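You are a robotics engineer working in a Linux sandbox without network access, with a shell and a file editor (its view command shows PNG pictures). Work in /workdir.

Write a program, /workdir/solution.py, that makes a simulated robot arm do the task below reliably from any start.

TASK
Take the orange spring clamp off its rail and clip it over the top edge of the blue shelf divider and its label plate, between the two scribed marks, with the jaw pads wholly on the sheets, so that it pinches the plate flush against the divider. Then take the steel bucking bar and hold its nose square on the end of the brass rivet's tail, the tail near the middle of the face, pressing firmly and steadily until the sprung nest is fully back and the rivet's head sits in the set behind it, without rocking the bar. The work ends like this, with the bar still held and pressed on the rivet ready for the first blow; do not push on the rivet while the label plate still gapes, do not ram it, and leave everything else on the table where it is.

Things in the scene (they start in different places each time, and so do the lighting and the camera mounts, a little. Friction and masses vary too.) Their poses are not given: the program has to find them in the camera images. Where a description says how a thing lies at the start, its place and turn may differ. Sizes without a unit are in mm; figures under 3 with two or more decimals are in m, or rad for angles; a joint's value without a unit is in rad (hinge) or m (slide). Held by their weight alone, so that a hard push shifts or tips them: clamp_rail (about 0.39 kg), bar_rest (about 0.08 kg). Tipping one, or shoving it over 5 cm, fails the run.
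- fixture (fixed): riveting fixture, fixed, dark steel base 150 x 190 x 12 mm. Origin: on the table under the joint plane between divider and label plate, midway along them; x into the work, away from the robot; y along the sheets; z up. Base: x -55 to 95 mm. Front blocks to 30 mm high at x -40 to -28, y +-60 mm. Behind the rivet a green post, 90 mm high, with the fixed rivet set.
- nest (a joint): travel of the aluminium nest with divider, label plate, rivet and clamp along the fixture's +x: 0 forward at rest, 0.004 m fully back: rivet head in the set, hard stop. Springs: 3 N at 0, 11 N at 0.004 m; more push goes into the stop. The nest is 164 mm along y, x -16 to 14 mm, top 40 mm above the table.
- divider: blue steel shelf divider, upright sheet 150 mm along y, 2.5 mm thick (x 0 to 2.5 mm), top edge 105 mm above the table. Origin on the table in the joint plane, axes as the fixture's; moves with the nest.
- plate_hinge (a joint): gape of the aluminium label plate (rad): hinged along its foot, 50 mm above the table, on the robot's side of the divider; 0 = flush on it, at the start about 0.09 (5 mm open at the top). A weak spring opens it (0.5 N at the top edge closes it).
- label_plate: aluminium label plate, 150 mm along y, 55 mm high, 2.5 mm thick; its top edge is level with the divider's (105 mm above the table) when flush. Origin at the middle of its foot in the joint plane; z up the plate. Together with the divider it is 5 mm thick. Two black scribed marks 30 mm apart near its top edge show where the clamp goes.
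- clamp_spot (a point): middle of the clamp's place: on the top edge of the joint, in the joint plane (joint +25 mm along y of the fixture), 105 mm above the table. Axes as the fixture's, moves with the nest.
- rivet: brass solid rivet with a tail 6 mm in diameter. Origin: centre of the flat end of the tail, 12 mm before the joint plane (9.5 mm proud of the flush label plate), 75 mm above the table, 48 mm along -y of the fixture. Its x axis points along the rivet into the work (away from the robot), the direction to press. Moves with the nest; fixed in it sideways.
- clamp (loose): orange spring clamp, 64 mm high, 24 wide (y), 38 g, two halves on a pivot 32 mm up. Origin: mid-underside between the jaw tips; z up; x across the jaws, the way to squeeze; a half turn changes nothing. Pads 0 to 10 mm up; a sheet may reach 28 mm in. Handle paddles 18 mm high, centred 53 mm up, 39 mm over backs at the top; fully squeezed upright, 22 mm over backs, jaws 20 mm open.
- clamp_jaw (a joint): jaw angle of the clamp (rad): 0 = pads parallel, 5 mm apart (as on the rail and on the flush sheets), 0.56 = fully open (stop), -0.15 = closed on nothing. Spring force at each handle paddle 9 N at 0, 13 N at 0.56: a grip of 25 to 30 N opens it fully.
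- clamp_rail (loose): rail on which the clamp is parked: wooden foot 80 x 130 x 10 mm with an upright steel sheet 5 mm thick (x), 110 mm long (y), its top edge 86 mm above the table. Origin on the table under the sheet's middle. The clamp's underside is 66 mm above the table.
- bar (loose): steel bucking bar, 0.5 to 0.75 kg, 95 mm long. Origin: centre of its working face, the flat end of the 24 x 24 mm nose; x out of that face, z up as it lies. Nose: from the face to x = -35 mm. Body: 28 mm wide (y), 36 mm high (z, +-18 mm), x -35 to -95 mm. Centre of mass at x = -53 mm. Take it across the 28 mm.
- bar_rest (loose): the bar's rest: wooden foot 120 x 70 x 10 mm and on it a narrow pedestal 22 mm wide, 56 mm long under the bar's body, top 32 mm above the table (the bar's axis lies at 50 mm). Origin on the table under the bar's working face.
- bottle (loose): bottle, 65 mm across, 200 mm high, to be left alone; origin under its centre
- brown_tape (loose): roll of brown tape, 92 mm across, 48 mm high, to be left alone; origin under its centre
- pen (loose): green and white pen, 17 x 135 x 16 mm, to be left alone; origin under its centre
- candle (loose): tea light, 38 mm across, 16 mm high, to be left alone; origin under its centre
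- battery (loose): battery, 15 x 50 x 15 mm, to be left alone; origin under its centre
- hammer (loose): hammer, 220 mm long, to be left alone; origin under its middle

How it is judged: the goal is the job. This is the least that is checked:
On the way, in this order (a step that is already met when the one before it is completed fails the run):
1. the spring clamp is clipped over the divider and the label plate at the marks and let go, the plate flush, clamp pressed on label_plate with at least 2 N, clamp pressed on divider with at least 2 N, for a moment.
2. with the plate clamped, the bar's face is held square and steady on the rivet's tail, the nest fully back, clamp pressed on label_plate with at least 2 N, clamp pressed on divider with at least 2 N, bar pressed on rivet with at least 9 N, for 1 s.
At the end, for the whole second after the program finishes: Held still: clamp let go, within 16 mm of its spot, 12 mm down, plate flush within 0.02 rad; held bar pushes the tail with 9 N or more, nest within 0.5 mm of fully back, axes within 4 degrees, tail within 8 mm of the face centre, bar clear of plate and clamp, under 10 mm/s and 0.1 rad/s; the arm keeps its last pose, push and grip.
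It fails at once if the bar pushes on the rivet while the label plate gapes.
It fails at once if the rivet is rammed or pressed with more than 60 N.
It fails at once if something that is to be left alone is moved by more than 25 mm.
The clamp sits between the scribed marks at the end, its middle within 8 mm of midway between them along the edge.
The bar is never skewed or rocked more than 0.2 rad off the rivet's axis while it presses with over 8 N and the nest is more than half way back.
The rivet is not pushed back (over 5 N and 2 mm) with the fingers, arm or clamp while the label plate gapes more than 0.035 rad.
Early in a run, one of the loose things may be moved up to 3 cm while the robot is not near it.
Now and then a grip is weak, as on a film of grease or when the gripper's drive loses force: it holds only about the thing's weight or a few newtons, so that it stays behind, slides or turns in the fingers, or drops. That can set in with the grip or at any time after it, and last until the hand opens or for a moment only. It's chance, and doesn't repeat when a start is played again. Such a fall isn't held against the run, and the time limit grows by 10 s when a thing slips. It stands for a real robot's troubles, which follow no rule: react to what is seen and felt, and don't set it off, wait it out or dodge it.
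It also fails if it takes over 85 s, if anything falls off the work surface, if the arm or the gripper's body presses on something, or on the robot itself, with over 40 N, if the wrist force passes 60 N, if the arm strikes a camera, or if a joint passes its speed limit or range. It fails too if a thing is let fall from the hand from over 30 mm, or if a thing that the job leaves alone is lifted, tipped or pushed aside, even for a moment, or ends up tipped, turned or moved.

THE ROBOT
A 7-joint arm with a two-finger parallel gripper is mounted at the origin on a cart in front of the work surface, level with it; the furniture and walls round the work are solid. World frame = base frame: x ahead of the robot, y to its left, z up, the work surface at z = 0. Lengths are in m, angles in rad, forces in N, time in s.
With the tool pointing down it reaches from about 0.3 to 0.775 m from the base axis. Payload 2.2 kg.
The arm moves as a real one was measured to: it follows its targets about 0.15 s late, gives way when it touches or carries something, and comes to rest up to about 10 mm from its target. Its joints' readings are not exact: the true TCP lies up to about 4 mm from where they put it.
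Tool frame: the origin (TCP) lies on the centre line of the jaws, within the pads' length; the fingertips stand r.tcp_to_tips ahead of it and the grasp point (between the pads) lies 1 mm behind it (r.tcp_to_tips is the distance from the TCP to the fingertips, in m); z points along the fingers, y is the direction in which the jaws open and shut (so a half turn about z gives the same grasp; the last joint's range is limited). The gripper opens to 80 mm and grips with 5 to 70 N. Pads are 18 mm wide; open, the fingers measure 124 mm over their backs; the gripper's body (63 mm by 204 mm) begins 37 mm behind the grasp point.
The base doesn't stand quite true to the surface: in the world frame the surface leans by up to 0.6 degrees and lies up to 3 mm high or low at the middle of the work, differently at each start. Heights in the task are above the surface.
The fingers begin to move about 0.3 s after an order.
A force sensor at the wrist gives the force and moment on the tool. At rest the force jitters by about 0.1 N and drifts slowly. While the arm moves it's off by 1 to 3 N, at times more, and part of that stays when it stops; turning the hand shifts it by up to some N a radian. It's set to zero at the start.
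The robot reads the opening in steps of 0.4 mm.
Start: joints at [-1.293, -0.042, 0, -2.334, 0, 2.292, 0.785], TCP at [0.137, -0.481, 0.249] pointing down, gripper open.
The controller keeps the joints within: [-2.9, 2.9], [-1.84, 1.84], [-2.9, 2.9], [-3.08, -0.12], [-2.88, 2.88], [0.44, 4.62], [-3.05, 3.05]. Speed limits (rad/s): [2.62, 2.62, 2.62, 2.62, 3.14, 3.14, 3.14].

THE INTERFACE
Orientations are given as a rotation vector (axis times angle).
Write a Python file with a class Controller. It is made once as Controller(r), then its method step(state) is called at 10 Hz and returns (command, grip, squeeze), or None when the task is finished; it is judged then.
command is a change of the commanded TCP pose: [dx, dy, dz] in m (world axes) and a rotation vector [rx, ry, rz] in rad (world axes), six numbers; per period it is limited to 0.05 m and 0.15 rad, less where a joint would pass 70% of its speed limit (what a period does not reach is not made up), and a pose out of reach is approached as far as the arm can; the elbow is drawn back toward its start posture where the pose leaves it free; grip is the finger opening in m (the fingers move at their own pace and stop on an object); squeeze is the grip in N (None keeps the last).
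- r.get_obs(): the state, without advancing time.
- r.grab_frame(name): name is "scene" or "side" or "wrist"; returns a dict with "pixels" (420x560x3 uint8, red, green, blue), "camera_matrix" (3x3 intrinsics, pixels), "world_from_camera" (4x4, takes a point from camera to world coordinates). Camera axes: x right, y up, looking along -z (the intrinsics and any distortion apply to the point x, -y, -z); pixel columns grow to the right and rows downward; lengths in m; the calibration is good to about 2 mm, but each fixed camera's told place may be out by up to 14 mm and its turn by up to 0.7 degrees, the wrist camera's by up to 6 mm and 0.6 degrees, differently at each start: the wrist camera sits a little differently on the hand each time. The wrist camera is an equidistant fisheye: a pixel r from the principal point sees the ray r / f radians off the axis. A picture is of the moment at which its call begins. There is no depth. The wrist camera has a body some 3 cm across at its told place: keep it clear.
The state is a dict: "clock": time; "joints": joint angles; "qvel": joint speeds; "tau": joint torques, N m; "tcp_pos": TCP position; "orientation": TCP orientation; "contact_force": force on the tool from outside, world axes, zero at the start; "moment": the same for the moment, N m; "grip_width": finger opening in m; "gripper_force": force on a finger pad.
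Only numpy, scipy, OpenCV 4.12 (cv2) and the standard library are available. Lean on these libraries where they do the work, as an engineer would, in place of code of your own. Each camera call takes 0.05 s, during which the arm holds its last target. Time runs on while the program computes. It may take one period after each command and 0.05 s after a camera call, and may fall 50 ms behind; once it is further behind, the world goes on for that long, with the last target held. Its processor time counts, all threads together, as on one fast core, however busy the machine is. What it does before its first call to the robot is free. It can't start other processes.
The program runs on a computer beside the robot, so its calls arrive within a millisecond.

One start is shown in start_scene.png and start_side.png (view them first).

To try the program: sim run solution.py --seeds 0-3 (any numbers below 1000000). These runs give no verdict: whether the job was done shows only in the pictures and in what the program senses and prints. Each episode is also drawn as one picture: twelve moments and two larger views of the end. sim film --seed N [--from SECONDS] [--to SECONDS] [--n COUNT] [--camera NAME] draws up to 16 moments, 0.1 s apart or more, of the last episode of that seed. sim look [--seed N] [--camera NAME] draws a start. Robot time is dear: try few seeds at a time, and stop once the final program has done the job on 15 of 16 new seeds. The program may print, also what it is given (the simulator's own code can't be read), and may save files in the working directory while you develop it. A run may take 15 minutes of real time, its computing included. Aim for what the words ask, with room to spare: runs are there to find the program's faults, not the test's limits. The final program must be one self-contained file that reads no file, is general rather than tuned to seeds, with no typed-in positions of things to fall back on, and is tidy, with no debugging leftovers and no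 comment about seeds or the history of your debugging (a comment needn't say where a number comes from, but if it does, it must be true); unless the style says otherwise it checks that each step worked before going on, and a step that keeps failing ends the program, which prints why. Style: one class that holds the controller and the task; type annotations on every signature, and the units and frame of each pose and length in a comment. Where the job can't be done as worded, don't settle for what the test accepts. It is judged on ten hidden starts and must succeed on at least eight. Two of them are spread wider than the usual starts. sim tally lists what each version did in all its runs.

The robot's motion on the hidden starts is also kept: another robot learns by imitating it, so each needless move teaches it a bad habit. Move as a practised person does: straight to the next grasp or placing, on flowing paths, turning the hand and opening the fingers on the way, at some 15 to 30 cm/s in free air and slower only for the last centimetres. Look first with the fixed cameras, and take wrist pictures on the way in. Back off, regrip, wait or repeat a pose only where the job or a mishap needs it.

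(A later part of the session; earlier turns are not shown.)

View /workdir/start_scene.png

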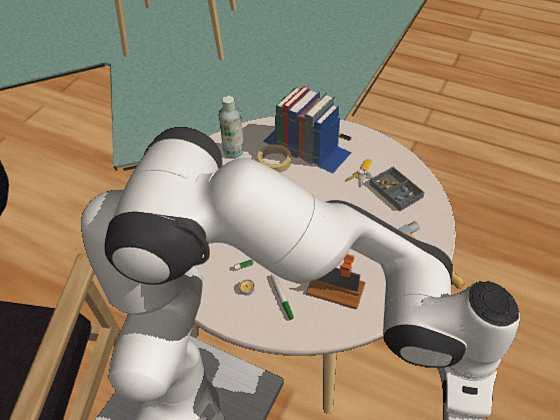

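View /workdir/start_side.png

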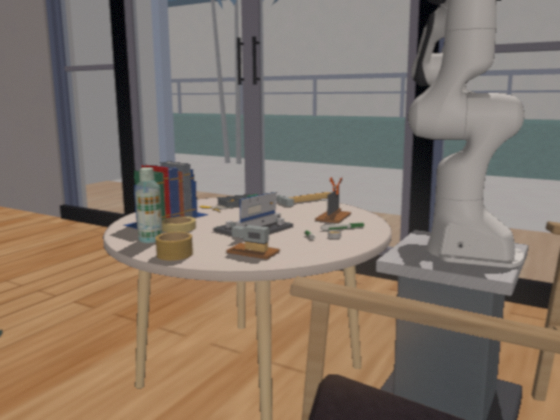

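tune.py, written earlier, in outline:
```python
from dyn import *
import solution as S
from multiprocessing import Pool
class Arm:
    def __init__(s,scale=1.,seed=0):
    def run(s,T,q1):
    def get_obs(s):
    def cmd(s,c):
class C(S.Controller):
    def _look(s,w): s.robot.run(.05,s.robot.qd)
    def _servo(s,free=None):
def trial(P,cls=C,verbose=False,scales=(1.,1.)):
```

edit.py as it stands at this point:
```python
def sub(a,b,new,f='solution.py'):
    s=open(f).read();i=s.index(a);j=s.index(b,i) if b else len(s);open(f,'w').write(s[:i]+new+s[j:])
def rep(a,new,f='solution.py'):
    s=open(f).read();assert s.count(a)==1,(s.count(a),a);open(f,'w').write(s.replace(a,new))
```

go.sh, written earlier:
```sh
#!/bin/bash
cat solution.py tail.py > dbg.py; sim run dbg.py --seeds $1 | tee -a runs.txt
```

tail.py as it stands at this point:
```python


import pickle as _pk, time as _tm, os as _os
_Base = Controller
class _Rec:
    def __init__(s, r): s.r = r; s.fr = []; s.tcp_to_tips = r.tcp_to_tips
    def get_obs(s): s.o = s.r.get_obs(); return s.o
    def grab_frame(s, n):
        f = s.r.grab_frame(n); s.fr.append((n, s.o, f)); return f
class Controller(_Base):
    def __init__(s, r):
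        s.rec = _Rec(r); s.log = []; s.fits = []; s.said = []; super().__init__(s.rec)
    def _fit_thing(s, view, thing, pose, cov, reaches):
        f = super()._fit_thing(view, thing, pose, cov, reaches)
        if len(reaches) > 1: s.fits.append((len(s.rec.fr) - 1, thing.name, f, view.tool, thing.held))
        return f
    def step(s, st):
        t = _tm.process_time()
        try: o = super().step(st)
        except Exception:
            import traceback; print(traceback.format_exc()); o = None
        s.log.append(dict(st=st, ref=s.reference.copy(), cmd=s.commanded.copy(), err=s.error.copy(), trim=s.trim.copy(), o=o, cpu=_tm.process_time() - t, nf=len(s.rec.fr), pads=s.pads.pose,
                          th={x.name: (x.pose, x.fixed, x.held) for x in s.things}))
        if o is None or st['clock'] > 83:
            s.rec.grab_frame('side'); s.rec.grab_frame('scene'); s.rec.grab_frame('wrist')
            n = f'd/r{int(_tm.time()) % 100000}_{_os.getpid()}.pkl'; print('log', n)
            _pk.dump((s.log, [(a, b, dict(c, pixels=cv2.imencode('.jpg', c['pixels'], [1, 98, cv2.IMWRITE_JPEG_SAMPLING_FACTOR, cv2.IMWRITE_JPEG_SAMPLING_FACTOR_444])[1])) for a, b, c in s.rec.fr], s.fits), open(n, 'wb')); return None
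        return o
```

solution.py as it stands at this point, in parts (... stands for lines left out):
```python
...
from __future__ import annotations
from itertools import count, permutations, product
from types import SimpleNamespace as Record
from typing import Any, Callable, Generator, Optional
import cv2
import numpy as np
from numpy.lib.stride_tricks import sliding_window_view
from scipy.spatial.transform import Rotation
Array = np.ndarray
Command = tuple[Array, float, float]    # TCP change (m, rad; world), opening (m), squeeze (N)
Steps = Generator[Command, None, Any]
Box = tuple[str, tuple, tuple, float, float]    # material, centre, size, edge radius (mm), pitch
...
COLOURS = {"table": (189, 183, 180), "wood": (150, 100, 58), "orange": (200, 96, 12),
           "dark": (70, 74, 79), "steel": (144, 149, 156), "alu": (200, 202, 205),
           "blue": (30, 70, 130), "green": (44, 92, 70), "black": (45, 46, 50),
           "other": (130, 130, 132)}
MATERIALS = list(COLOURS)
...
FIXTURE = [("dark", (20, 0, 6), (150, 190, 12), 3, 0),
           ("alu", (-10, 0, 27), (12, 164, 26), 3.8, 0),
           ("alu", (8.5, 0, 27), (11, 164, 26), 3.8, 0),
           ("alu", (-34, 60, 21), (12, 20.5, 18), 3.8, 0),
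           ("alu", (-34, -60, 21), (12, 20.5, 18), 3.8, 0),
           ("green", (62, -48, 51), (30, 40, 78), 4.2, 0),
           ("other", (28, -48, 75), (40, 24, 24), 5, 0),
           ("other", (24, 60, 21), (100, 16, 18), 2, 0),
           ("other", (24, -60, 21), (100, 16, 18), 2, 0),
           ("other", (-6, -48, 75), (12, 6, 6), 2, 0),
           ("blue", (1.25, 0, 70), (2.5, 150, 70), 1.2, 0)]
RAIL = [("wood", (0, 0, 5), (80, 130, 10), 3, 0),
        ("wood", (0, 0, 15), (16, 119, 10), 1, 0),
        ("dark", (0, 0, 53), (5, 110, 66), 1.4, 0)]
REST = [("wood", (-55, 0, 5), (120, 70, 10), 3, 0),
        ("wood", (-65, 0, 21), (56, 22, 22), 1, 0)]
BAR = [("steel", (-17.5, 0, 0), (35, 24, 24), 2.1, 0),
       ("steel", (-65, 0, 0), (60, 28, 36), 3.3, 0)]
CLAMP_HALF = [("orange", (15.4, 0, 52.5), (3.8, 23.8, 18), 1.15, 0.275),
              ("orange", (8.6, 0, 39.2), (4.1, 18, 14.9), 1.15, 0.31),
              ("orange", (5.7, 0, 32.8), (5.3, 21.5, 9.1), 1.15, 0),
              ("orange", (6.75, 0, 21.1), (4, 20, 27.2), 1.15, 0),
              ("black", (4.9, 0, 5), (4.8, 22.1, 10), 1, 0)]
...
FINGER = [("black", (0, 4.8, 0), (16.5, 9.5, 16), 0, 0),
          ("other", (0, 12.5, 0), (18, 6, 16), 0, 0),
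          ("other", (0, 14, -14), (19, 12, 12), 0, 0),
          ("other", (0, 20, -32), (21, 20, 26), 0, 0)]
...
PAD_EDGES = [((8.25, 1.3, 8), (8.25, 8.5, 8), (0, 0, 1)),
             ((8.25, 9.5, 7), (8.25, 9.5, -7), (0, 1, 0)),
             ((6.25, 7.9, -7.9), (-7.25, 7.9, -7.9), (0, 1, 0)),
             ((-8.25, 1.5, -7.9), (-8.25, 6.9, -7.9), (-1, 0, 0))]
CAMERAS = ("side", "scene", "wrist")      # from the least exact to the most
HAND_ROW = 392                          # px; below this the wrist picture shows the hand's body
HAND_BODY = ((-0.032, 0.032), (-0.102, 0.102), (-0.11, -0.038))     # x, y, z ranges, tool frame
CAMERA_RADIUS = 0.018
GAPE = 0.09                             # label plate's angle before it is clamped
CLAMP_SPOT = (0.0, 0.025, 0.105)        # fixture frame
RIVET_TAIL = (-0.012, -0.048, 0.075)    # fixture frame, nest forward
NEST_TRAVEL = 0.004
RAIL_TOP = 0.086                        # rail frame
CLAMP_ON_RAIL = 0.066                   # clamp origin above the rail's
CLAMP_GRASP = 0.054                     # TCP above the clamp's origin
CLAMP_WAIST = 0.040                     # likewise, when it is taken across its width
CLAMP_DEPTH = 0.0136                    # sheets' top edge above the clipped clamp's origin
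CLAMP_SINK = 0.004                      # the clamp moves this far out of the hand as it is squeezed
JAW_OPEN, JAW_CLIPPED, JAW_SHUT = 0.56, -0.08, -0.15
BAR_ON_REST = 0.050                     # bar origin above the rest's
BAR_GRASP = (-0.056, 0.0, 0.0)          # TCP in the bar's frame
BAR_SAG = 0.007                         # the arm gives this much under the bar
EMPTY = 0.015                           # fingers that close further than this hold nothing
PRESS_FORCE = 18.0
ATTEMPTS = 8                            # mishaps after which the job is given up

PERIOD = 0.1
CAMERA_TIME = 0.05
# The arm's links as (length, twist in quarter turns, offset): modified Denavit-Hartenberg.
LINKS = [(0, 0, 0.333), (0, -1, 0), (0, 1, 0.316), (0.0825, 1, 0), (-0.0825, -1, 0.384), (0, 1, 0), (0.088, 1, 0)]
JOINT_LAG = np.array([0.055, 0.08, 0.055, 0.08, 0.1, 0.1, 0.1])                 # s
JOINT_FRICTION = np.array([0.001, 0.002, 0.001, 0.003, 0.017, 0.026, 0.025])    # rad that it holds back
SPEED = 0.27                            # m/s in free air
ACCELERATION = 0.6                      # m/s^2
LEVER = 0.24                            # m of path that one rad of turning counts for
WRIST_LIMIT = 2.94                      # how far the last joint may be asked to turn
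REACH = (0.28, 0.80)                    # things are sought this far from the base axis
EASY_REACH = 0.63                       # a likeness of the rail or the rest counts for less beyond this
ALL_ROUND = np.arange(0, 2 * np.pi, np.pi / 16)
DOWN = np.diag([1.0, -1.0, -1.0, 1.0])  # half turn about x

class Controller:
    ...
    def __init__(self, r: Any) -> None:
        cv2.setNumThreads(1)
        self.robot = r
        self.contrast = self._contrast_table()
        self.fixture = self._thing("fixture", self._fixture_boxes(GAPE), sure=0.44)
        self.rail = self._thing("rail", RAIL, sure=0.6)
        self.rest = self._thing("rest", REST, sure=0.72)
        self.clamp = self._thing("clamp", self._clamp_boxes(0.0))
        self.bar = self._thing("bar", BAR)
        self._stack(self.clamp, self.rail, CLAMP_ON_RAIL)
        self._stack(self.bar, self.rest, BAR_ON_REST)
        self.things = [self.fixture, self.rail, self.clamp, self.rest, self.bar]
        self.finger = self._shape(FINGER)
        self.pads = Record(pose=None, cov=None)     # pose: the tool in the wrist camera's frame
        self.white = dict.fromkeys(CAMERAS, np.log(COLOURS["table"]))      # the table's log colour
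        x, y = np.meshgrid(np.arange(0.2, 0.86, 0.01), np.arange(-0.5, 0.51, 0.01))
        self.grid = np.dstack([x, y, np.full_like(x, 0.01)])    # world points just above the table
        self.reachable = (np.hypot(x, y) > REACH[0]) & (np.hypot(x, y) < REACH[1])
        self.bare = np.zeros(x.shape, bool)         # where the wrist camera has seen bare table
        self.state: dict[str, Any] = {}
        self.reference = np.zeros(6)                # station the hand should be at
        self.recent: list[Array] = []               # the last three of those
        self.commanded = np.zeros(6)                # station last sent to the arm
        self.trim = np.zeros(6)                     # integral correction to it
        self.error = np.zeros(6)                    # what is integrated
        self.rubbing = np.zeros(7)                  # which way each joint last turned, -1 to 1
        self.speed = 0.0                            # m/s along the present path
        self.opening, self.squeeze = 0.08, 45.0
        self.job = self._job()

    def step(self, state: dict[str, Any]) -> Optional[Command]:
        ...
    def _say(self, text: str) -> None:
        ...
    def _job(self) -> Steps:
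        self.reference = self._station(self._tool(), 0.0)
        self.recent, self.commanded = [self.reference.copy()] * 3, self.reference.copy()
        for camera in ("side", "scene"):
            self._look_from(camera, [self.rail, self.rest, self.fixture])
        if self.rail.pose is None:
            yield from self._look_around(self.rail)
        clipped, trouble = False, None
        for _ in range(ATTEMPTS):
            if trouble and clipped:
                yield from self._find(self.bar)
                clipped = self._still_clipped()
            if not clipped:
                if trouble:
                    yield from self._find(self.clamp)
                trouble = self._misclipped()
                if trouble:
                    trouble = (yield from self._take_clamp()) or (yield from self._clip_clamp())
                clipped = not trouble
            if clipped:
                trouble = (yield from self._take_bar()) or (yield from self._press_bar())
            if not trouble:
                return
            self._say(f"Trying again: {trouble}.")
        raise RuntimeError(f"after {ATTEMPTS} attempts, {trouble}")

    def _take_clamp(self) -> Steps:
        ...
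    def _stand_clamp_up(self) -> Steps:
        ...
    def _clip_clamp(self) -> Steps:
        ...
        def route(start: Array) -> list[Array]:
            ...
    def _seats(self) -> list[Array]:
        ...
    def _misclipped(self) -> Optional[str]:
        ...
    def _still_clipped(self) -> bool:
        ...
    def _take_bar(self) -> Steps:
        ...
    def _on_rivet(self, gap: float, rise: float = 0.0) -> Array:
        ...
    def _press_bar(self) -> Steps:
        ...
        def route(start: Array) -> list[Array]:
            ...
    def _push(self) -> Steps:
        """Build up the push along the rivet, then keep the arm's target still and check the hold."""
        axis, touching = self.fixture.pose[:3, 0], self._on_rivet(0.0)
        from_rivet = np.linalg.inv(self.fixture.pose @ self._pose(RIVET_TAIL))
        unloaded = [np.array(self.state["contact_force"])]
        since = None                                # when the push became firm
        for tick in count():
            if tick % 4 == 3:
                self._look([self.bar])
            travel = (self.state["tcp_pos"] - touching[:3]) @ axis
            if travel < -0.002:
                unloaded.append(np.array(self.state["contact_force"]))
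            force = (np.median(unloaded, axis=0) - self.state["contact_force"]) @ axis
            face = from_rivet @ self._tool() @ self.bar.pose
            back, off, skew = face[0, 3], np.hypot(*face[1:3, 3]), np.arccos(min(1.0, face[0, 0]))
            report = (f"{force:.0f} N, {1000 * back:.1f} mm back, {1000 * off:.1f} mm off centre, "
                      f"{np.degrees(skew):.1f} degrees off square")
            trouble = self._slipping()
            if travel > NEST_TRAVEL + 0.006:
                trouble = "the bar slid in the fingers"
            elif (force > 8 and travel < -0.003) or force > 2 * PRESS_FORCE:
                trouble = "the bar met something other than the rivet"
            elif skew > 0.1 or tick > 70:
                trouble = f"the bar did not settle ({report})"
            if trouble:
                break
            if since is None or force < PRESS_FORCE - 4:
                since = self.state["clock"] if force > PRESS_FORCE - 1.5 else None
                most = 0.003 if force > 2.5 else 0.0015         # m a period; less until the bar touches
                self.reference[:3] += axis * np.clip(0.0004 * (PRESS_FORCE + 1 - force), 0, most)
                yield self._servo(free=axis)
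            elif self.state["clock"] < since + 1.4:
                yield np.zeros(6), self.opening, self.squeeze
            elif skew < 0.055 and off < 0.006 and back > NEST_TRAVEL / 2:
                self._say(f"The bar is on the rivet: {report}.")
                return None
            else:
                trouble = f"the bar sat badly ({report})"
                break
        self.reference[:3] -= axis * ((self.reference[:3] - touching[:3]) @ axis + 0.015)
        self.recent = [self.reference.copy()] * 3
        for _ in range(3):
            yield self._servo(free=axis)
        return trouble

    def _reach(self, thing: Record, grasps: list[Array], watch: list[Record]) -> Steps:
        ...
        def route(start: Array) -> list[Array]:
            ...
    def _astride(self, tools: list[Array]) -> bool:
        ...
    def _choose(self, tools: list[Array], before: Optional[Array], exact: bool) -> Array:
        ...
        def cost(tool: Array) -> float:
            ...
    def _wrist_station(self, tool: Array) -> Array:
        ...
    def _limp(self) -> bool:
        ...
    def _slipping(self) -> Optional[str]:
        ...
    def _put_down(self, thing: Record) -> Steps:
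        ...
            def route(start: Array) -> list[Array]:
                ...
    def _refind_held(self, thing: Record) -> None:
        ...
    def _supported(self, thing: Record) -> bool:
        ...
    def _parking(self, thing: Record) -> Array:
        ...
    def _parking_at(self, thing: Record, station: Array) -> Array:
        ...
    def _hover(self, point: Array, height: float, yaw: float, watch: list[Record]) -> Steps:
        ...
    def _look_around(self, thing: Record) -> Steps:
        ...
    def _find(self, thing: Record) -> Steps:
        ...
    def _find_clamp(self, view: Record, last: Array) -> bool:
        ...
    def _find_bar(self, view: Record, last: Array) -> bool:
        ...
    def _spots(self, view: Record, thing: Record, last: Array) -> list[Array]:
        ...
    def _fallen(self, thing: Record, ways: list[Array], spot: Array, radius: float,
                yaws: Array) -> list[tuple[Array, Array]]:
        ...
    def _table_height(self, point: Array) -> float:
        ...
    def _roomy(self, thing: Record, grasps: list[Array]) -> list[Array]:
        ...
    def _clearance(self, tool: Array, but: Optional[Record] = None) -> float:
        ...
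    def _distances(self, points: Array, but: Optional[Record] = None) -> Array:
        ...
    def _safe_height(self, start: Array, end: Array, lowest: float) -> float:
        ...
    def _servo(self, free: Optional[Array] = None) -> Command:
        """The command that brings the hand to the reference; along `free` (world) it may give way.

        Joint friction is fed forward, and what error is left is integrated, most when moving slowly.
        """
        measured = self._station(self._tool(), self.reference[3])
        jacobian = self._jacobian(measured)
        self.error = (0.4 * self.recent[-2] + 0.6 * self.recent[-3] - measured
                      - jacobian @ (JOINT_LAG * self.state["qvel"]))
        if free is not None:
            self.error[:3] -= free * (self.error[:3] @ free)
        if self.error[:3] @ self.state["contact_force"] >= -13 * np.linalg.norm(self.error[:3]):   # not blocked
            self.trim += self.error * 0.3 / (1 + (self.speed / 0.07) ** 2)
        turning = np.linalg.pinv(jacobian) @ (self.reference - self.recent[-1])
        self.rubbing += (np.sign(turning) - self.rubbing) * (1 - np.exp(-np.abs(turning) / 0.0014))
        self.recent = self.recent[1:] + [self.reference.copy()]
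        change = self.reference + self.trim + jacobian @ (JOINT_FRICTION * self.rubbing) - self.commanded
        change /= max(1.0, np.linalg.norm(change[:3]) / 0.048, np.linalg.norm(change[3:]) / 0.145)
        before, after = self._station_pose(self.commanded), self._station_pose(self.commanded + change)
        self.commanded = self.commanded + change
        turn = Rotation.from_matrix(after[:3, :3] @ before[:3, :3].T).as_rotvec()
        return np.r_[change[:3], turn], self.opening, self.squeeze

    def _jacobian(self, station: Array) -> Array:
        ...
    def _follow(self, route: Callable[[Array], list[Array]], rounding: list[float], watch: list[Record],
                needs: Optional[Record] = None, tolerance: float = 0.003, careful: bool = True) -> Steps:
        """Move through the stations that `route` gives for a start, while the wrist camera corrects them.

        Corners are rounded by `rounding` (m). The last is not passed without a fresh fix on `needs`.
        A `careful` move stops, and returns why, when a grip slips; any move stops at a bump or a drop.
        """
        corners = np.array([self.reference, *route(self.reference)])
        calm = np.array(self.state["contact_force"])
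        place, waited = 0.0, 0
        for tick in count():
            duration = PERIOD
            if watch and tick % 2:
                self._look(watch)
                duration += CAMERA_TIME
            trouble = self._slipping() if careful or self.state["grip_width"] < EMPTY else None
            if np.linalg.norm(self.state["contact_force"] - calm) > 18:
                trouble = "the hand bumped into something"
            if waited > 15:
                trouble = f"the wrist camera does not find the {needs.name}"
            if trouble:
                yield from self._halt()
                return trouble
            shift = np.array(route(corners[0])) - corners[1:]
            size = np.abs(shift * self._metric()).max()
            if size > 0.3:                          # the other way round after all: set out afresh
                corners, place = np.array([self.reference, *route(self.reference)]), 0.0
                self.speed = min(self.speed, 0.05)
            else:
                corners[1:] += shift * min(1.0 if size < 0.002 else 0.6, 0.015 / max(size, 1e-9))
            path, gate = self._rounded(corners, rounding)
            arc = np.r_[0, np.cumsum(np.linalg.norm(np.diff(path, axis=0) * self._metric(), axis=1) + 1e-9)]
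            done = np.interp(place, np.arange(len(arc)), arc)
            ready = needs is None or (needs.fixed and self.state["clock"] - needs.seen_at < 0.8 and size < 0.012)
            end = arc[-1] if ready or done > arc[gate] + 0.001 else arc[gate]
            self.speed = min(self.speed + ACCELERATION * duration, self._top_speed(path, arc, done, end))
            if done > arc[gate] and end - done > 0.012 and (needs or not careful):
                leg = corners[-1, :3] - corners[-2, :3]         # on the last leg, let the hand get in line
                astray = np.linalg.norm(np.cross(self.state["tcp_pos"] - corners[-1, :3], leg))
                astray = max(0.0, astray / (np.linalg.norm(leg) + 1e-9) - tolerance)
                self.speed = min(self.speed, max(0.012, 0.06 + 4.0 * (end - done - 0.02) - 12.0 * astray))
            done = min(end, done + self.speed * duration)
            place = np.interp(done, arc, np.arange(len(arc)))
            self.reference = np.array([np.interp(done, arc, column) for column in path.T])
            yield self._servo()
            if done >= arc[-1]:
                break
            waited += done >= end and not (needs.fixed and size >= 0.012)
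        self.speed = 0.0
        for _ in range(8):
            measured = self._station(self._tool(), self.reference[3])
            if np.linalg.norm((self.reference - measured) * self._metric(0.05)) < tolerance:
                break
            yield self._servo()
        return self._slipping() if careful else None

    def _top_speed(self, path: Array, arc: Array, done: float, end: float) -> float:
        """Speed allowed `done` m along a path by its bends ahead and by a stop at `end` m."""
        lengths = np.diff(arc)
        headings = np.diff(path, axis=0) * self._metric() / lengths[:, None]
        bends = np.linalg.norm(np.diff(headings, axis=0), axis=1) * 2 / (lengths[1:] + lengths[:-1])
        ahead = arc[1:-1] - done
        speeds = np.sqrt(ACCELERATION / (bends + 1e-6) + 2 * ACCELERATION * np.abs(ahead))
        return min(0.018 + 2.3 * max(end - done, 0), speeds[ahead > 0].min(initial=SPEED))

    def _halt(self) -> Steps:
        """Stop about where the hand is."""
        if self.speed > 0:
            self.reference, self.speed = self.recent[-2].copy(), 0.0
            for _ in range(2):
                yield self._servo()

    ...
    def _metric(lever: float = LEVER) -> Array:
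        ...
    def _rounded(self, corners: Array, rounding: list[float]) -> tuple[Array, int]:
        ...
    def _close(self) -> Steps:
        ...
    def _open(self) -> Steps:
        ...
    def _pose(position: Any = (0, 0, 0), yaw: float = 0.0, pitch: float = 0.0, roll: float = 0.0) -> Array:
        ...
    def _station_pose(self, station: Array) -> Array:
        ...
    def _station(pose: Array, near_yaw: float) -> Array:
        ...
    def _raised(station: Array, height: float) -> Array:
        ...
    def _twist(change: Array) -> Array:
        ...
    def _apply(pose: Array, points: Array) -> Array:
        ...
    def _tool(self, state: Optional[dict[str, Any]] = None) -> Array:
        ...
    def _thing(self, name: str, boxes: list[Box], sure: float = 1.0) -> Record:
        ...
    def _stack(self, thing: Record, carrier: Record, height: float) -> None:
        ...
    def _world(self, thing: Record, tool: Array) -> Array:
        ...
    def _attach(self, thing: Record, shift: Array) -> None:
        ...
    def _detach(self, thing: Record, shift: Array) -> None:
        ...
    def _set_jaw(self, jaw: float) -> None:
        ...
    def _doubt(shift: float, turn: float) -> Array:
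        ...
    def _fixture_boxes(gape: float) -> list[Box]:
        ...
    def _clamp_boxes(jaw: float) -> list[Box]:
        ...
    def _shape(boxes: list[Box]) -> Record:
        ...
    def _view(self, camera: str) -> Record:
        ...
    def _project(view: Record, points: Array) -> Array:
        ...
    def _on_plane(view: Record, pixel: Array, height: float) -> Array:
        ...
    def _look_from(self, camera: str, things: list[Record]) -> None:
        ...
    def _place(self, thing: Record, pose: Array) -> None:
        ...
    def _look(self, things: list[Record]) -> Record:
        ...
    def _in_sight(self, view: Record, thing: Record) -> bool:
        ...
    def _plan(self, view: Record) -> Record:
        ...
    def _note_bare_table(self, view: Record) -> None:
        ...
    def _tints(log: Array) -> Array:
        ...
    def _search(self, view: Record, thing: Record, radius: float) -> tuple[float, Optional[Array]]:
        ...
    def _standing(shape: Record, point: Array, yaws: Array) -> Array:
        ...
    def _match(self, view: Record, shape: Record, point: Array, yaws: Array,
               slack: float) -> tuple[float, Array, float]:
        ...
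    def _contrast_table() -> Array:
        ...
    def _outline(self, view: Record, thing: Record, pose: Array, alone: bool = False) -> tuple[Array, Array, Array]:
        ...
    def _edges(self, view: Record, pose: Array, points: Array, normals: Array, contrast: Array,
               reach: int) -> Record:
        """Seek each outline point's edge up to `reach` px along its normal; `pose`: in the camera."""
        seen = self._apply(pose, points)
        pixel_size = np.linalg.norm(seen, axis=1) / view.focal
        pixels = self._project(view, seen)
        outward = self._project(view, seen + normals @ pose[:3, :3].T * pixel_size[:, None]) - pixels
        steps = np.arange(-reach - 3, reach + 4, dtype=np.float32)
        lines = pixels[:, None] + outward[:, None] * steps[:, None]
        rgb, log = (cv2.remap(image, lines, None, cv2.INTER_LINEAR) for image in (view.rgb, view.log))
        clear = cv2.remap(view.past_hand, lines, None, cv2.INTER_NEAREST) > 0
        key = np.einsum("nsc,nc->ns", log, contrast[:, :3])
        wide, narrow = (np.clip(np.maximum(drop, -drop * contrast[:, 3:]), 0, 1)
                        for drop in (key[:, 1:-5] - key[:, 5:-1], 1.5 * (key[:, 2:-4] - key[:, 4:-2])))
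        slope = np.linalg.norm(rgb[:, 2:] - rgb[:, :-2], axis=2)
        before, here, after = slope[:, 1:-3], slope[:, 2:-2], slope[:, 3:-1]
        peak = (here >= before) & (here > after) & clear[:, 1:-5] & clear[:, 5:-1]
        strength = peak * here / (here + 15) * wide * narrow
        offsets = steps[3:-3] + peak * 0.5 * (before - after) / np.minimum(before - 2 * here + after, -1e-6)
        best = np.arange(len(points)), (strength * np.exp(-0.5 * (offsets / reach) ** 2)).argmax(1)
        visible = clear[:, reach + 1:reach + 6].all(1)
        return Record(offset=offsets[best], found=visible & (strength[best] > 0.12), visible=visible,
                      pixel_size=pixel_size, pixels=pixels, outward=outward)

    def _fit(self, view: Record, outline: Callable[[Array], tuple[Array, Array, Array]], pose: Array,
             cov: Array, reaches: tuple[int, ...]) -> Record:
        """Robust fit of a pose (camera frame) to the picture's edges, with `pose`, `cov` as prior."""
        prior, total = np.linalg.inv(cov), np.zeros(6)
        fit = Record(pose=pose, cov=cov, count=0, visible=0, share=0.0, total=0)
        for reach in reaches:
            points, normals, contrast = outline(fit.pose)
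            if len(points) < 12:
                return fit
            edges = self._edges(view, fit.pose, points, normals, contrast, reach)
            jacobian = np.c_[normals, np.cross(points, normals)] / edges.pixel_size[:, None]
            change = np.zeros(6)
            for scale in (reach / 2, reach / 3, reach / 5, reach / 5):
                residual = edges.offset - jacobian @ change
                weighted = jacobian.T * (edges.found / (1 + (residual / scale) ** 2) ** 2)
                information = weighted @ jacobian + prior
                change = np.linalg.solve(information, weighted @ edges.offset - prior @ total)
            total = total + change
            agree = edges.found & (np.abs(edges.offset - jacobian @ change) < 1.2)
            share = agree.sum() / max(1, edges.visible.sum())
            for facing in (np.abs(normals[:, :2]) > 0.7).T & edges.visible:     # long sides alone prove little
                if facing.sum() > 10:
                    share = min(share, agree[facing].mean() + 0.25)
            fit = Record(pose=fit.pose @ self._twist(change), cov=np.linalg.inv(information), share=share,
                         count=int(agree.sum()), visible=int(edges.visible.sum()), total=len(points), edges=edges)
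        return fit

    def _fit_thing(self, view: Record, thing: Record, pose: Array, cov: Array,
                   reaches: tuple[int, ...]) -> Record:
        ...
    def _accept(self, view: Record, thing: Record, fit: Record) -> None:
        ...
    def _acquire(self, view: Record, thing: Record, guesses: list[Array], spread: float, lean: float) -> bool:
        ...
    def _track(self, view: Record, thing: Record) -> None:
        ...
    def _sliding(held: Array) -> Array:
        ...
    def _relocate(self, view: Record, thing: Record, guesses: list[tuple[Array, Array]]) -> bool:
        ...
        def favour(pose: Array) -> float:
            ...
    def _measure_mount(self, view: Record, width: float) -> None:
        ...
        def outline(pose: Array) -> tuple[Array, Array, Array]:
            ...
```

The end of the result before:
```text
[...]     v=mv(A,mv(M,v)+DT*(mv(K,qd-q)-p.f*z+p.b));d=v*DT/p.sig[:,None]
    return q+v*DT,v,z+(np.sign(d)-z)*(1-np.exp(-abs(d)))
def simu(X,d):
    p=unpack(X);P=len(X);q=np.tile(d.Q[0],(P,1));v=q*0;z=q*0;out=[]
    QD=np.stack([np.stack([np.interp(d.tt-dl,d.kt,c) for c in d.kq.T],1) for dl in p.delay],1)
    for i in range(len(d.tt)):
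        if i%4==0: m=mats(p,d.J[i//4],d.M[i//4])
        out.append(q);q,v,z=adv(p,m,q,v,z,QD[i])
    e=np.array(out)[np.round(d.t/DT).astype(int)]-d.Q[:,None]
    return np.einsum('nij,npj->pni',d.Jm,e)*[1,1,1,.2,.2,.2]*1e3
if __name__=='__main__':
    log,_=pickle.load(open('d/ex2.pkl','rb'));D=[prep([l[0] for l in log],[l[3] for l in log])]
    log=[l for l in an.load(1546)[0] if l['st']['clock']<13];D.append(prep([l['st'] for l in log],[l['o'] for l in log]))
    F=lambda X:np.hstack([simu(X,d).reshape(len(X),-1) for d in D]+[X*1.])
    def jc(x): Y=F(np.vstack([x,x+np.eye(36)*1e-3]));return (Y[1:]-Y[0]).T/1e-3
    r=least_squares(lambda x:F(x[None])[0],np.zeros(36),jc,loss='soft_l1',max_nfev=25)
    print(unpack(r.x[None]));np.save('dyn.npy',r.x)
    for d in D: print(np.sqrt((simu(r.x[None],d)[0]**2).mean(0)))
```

```bash
cd /workdir && export OMP_NUM_THREADS=1; cat > tune2.py <<'EOF'
from tune import *
import types
src=open('solution.py').read()
for a,b in [('0.4 * self.recent[-2] + 0.6 * self.recent[-3]','(1-P.d) * self.recent[-2] + P.d * self.recent[-3]'),('JOINT_LAG * self','P.lag*JOINT_LAG * self'),
 ('self.error * 0.3 / (1 + (self.speed / 0.07) ** 2)','self.error * P.ki / (1 + (max(self.speed, P.m*np.linalg.norm(jacobian[:3]@self.state["qvel"])) / P.v0) ** 2)'),
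 ('0.018 + 2.3 * max','P.e0 + P.e1 * max'),('max(0.012, 0.06 + 4.0 * (end - done - 0.02) - 12.0 * astray)','max(0.012, P.a0 + P.a1 * (end - done - 0.02) - P.a2 * astray)'),
 ('JOINT_FRICTION * self','P.fr*JOINT_FRICTION * self'),('np.sqrt(ACCELERATION / (bends + 1e-6) + 2 * ACCELERATION * np.abs(ahead))','np.sqrt(P.ab / (bends + 1e-6) + 2 * P.ad * np.abs(ahead))')]:
    assert a in src,a;src=src.replace(a,b)
M=types.ModuleType('M');exec(src,M.__dict__)
class D(M.Controller):
    def _look(s,w): s.robot.run(.05,s.robot.qd)
c=D(None)
def trial2(P,verbose=0):
    M.P=NS(**P);rows=[];V=[]
    for sc,(cl,fx,br) in zip((1.15,.85,1.),[((.413,-.138,-1.1),(.548,.092,-1.78),(.445,.3,-.37)),((.5,.24,1.4),(.6,-.03,1.6),(.44,-.22,.2)),((.46,-.25,-1.6),(.64,-.05,-1.6),(.39,.22,-.1))]):
        a=Arm(sc);c.robot=a;c.state=a.get_obs();c.trim=np.zeros(6);c.speed=0;c.rubbing=np.zeros(7)
        c.reference=c._station(c._tool(),0);c.commanded=c.reference.copy();c.recent=[c.reference.copy()]*3
        st=lambda p,z:np.array([p[0],p[1],z,p[2],0,0]);R=c._raised
        for k in range(4):
            s0=c.reference.copy();g=[st(cl,.12),st(fx,.147),st(br,.052),np.array([fx[0]-.07,fx[1]-.06,.075,0,0,0])][k];bk=lambda d,h:g+[-d,0,h,0,0,0]
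            W,rd,tol=[([(s0+R(g,.1))/2,R(g,.1),g],[.3,.07],.003),([R(s0,.09),R(g,.065),g],[.045,.035],.0015),([R(s0,.05),R(g,.138),g],[.025,.07],.003),([R(s0,.05),bk(.051,.017),bk(.026,0),g],[.04,.04,.012],.004)][k]
            if k==3: a.F[2]=-6;c.trim[2]+=.007
            t0=a.t;lat=[0];v=[];pp=c.state['tcp_pos'];pt=a.t
            for o in c._follow(lambda s:W,rd,[1],needs=NS(fixed=True,seen_at=1e9),tolerance=tol):
                a.cmd(o[0]);c.state=a.get_obs();e=c._station(c._tool(),g[3])-g;ax=0 if k==3 else 2
                sp=np.linalg.norm(c.state['tcp_pos']-pp)/(a.t-pt);pp=c.state['tcp_pos'];pt=a.t;V.append(sp)
                if np.linalg.norm(e[:3])<.075: v.append(sp)
                if np.linalg.norm(e[:3])<.02: lat.append(np.linalg.norm(np.delete(e[:3],ax)))
            T=a.t-t0;hold=[];v=np.array(v)
            for i in range(7):
                a.cmd(c._servo()[0]);c.state=a.get_obs();e=c._station(c._tool(),g[3])-g;hold.append(np.linalg.norm(e*c._metric(.08)))
            rows.append((T,max(lat)*1e3,max(hold[3:])*1e3,(v-np.minimum.accumulate(v)).max()*100))
    rows=np.array(rows)
    if verbose: print(rows.round(2),rows.mean(0).round(2));print((np.array(V[:130])*100).round().astype(int))
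    return (rows@[1,.3,.8,.2]).mean()
Q=dict(d=.6,lag=1,ki=.3,m=.7,v0=.07,e0=.018,e1=2.3,a0=.06,a1=4.,a2=12.,fr=1.,ab=.6,ad=.6)
def obj2(x): return trial2(dict(zip(Q,np.array(list(Q.values()))*np.exp(x))))
if __name__=='__main__':
    t=time.time();print(trial2(dict(Q,m=0),1),trial2(Q),time.time()-t)
    rng=np.random.default_rng(0);mu=np.zeros(len(Q));sd=np.ones(len(Q))*.4
    with Pool(4) as pool:
        for it in range(12):
            X=mu+sd*rng.normal(size=(40,len(mu)));y=np.array(pool.map(obj2,X));el=X[np.argsort(y)[:9]];sd=.6*sd+.4*np.sqrt(((el-mu)**2).mean(0));mu=el.mean(0);print(it,y.min(),np.median(y),flush=True)
    P=dict(zip(Q,(np.array(list(Q.values()))*np.exp(mu)).round(4).tolist()));print(P,sd.round(2));trial2(P,1)
EOF
timeout 1500 python tune2.py
```

```text
Traceback (most recent call last):
  File "/workdir/tune2.py", line 39, in <module>
    t=time.time();print(trial2(dict(Q,m=0),1),trial2(Q),time.time()-t)
      ^^^^
NameError: name 'time' is not defined. Did you forget to import 'time'?
```

```bash
cd /workdir && export OMP_NUM_THREADS=1; sed -i 's/^import types/import types,time/' tune2.py; timeout 2400 python tune2.py
```

```text
[[4.   1.29 0.43 2.05]
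 [4.   4.84 2.67 6.68]
 [3.85 1.41 1.15 7.05]
 [2.85 1.39 0.83 2.14]
 [6.5  1.59 0.73 1.51]
 [4.05 1.38 0.11 3.16]
 [3.85 1.55 0.18 3.58]
 [2.35 3.72 0.61 2.7 ]
 [3.75 1.86 1.01 2.32]
 [3.8  4.51 1.74 5.35]
 [4.15 0.9  0.75 3.11]
 [3.1  2.26 1.07 1.69]] [3.85 2.22 0.94 3.45]
[ 0  2 10 22 26 29 26 28 25 28 25 28 24 27 20 16 15 13  5  4  4  5  5  6  5  4  4  4  3  1  1  0  1  0  3  5 19 23 21 16 20 21 24 21 24 21 24 18  8  8  4  5  5  2  7  9  5  3  2
  1  3  5  5  2  1  1  0  3 10 18 13  9 10 16 15 16 14 16 14 17 15 15 10 17 20 23 16  6  6  2  6  9  6  4  2  1  1  1  3  5  8 18 14 17 24 30 24 26 23 26 16 10  5  6  4  6  4  4
  4  4  2  0  1  8 16 20 23 20 22 20]
5.963516292185704 5.609944922434404 12.296701908111572
0 5.699620628369318 6.460248354415814
1 5.429091461366343 6.115736069377087
2 5.342201248522652 6.026817941934568
3 5.211296698945509 5.7125805479670895
4 5.040969471438845 5.5315762772644845
5 5.00067450080764 5.3573588761148905
6 4.9820795084895595 5.2656996366469295
7 4.940492760917091 5.179172851619905
8 4.836672697596864 5.1005300425106626
9 4.891327032793715 5.063596855990761
10 4.848784446955725 5.028408244921817
11 4.748433759531508 4.991866469961659
{'d': 0.1681, 'lag': 0.716, 'ki': 0.4845, 'm': 0.2788, 'v0': 0.0616, 'e0': 0.0096, 'e1': 1.4786, 'a0': 0.0948, 'a1': 5.3402, 'a2': 5.4445, 'fr': 0.6273, 'ab': 1.879, 'ad': 1.4188} [0.35 0.2  0.11 0.22 0.19 0.17 0.07 0.24 0.23 0.24 0.14 0.34 0.3 ]
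[[3.5  0.92 0.46 0.  ]
 [3.25 2.32 2.84 0.86]
 [3.75 0.59 0.94 0.77]
 [3.   1.7  0.3  2.69]
 [5.75 0.93 1.4  0.19]
 [3.2  1.88 0.52 0.96]
 [3.75 0.49 0.3  0.52]
 [2.5  2.55 0.51 1.35]
 [3.5  0.8  0.96 0.43]
 [3.1  2.06 1.71 2.06]
 [4.1  0.64 0.5  0.  ]
 [3.25 1.56 0.23 0.  ]] [3.55 1.37 0.89 0.82]
[ 0  1 10 22 26 30 26 28 25 28 25 28 24 26 19 17 13 15 11  9  6  5  4  4  3  3  2  2  0  1  5 18 25 28 24 24 20 24 21 22 15 15 10  9  9 10  6  4  3  3  3  4  3  2  0  2  9 19 16
 17 15 16 14 16 15 16 15 16 12 13 15 19 16 12  7  6  6  6  5  4  3  2  2  1  3  2  8 19 22 31 25 27 23 24 15 14  8  9  7  4  5  5  7  7  4  2  1  2  0  1  8 16 20 23 21 22 20 22
 20 23 21 22 20 21 20 21 19 21 20 21]
```

```bash
cd /workdir && export OMP_NUM_THREADS=1; python - <<'EOF'
from tune2 import *
B=dict(d=.2,lag=.72,ki=.45,m=0,v0=.06,e0=.01,e1=1.55,a0=.06,a1=4.,a2=9.,fr=.7,ab=1.2,ad=1.2)
L=[B,dict(B,m=.3),dict(B,d=0.),dict(B,d=0,lag=1),dict(B,fr=.85),dict(B,ki=.38),dict(B,e0=.013),dict(B,ab=1.8,ad=1.4)]
with Pool(4) as p: print(np.round(p.map(trial2,L),2))
trial2(B,1)
EOF
```

```text
[5.04 5.05 5.01 5.   5.01 5.15 5.05 4.97]
[[3.5  1.34 0.52 0.  ]
 [3.35 2.06 2.52 4.02]
 [3.7  0.64 1.19 0.82]
 [3.   1.89 0.27 2.6 ]
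 [5.75 1.61 1.25 3.01]
 [3.35 1.96 0.32 1.9 ]
 [3.75 0.48 0.47 0.49]
 [2.35 2.52 0.62 1.21]
 [3.35 1.31 0.94 0.23]
 [3.25 2.19 1.76 4.15]
 [4.   0.56 0.54 0.  ]
 [3.25 1.9  0.43 0.  ]] [3.55 1.54 0.9  1.54]
[ 0  1 10 22 26 30 26 28 25 28 25 28 24 27 20 17 13 15 11  9  6  5  4  4  3  3  2  2  0  1  5 18 25 28 23 25 20 24 21 23 16 16 11  6  7 10  7  4  3  3  3  3  3  3  1  0  1  9 19
 15 14 14 16 14 16 14 16 15 17 13 14 14 21 17 13  7  6  5  6  5  4  3  2  2  2  2  2  8 19 19 28 26 27 23 25 17 15  9 10  7  4  5  5  6  7  4  2  1  1  0  1  8 16 20 23 21 22 20
 22 20 23 22 22 20 21 20 21 19 21 20]
```

```bash
cd /workdir && cat > e10.py <<'EOF'
from edit import *
sub('        self.error = (0.4','        turning = np.linalg.pinv','''        error = self.recent[0] - measured - jacobian @ (JOINT_LAG * self.state["qvel"])
        if free is not None:
            error[:3] -= free * (error[:3] @ free)
        if error[:3] @ self.state["contact_force"] >= -13 * np.linalg.norm(error[:3]):      # not blocked by 13 N
            self.trim += error * 0.45 / (1 + (self.speed / 0.06) ** 2)
''')
rep('''        self.error = np.zeros(6)                    # what is integrated
''','')
rep('# the last three of those','# the last two of those')
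rep('[self.reference.copy()] * 3, self','[self.reference.copy()] * 2, self')
rep('[self.reference.copy()] * 3\n','[self.reference.copy()] * 2\n')
rep('self.recent[-2].copy()','self.recent[0].copy()')
rep('0.018 + 2.3 * max','0.011 + 1.55 * max')
rep('- 12.0 * astray','- 9.0 * astray')
rep('np.sqrt(ACCELERATION / (bends + 1e-6) + 2 * ACCELERATION * np.abs(ahead))','np.sqrt(BRAKING / (bends + 1e-6) + 2 * BRAKING * np.abs(ahead))')
rep('[0.001, 0.002, 0.001, 0.003, 0.017, 0.026, 0.025])    #','[0.001, 0.002, 0.001, 0.002, 0.013, 0.02, 0.019])     #')
rep('''LEVER = 0.24 ''','''BRAKING = 1.2                           # m/s^2 before and in bends
LEVER = 0.24 ''')
rep(''', total=len(points), edges=edges)''',', total=len(points))')
rep('''visible=visible,
                      pixel_size=pixel_size, pixels=pixels, outward=outward)''','''visible=visible,
                      pixel_size=pixel_size)''')
rep("err=s.error.copy()","err=s.reference-s._station(s._tool(),s.reference[3])",'tail.py')
rep("""    def _fit_thing(s, view""","""    def _edges(s, view, pose, points, *a):
        s.e = super()._edges(view, pose, points, *a); s.e.pixels = s._project(view, s._apply(pose, points)); return s.e
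    def _fit_thing(s, view""",'tail.py')
rep("        if len(reaches) > 1:","        if f.total: f.edges = s.e\n        if len(reaches) > 1:",'tail.py')
EOF
python e10.py; ./go.sh 28-31; sim tally | tail -2
```

```text
seed 28: ran (33.02 s, 0.17 s of it while the program computed)
  peaks (forces smoothed over 0.04 s; joint_speed as a share of its limit): {'wrist_N': 18.52, 'joint_speed': 0.4}
  printed:
      5.4 s  Trying again: the wrist camera does not find the clamp.
     20.3 s  The clamp is on, -0.3 mm along the edge and 14.8 mm down from its spot.
     31.6 s  The bar is on the rivet: 18 N, 4.8 mm back, 1.3 mm off centre, 0.9 degrees off square.
    log d/r23770_3344.pkl
seed 29: ran (21.54 s, 0.09 s of it while the program computed)
  peaks (forces smoothed over 0.04 s; joint_speed as a share of its limit): {'wrist_N': 17.94, 'joint_speed': 0.37}
  printed:
      9.3 s  The clamp is on, +0.8 mm along the edge and 16.2 mm down from its spot.
     20.0 s  The bar is on the rivet: 18 N, 6.1 mm back, 1.2 mm off centre, 0.6 degrees off square.
    log d/r23773_3346.pkl
seed 30: ran (35.97 s, 0.22 s of it while the program computed)
  peaks (forces smoothed over 0.04 s; joint_speed as a share of its limit): {'wrist_N': 18.46, 'joint_speed': 0.34}
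  printed:
     10.3 s  The clamp is on, +0.3 mm along the edge and 13.7 mm down from its spot.
     23.9 s  Trying again: the bar sat badly (17 N, 4.3 mm back, 6.4 mm off centre, 3.0 degrees off square).
     34.5 s  The bar is on the rivet: 18 N, 4.9 mm back, 1.3 mm off centre, 0.8 degrees off square.
    log d/r23849_3349.pkl
seed 31: ran (22.52 s, 0.07 s of it while the program computed)
  peaks (forces smoothed over 0.04 s; joint_speed as a share of its limit): {'wrist_N': 18.43, 'joint_speed': 0.37}
  printed:
      9.1 s  The clamp is on, -1.1 mm along the edge and 13.5 mm down from its spot.
     21.0 s  The bar is on the rivet: 18 N, 5.0 mm back, 0.6 mm off centre, 0.7 degrees off square.
    log d/r23729_3347.pkl
seed 28 drawn, picture: /workdir/pics/film_45_28.png
seed 29 drawn, picture: /workdir/pics/film_45_29.png
seed 30 drawn, picture: /workdir/pics/film_45_30.png
seed 31 drawn, picture: /workdir/pics/film_45_31.png
4 run
version 28, dbg.py: 4 runs, on seeds 28-31; peak wrist force 18 N, highest fall 0 mm, largest shift of a thing to be left alone 2 mm
The program as it stands hasn't run.
```

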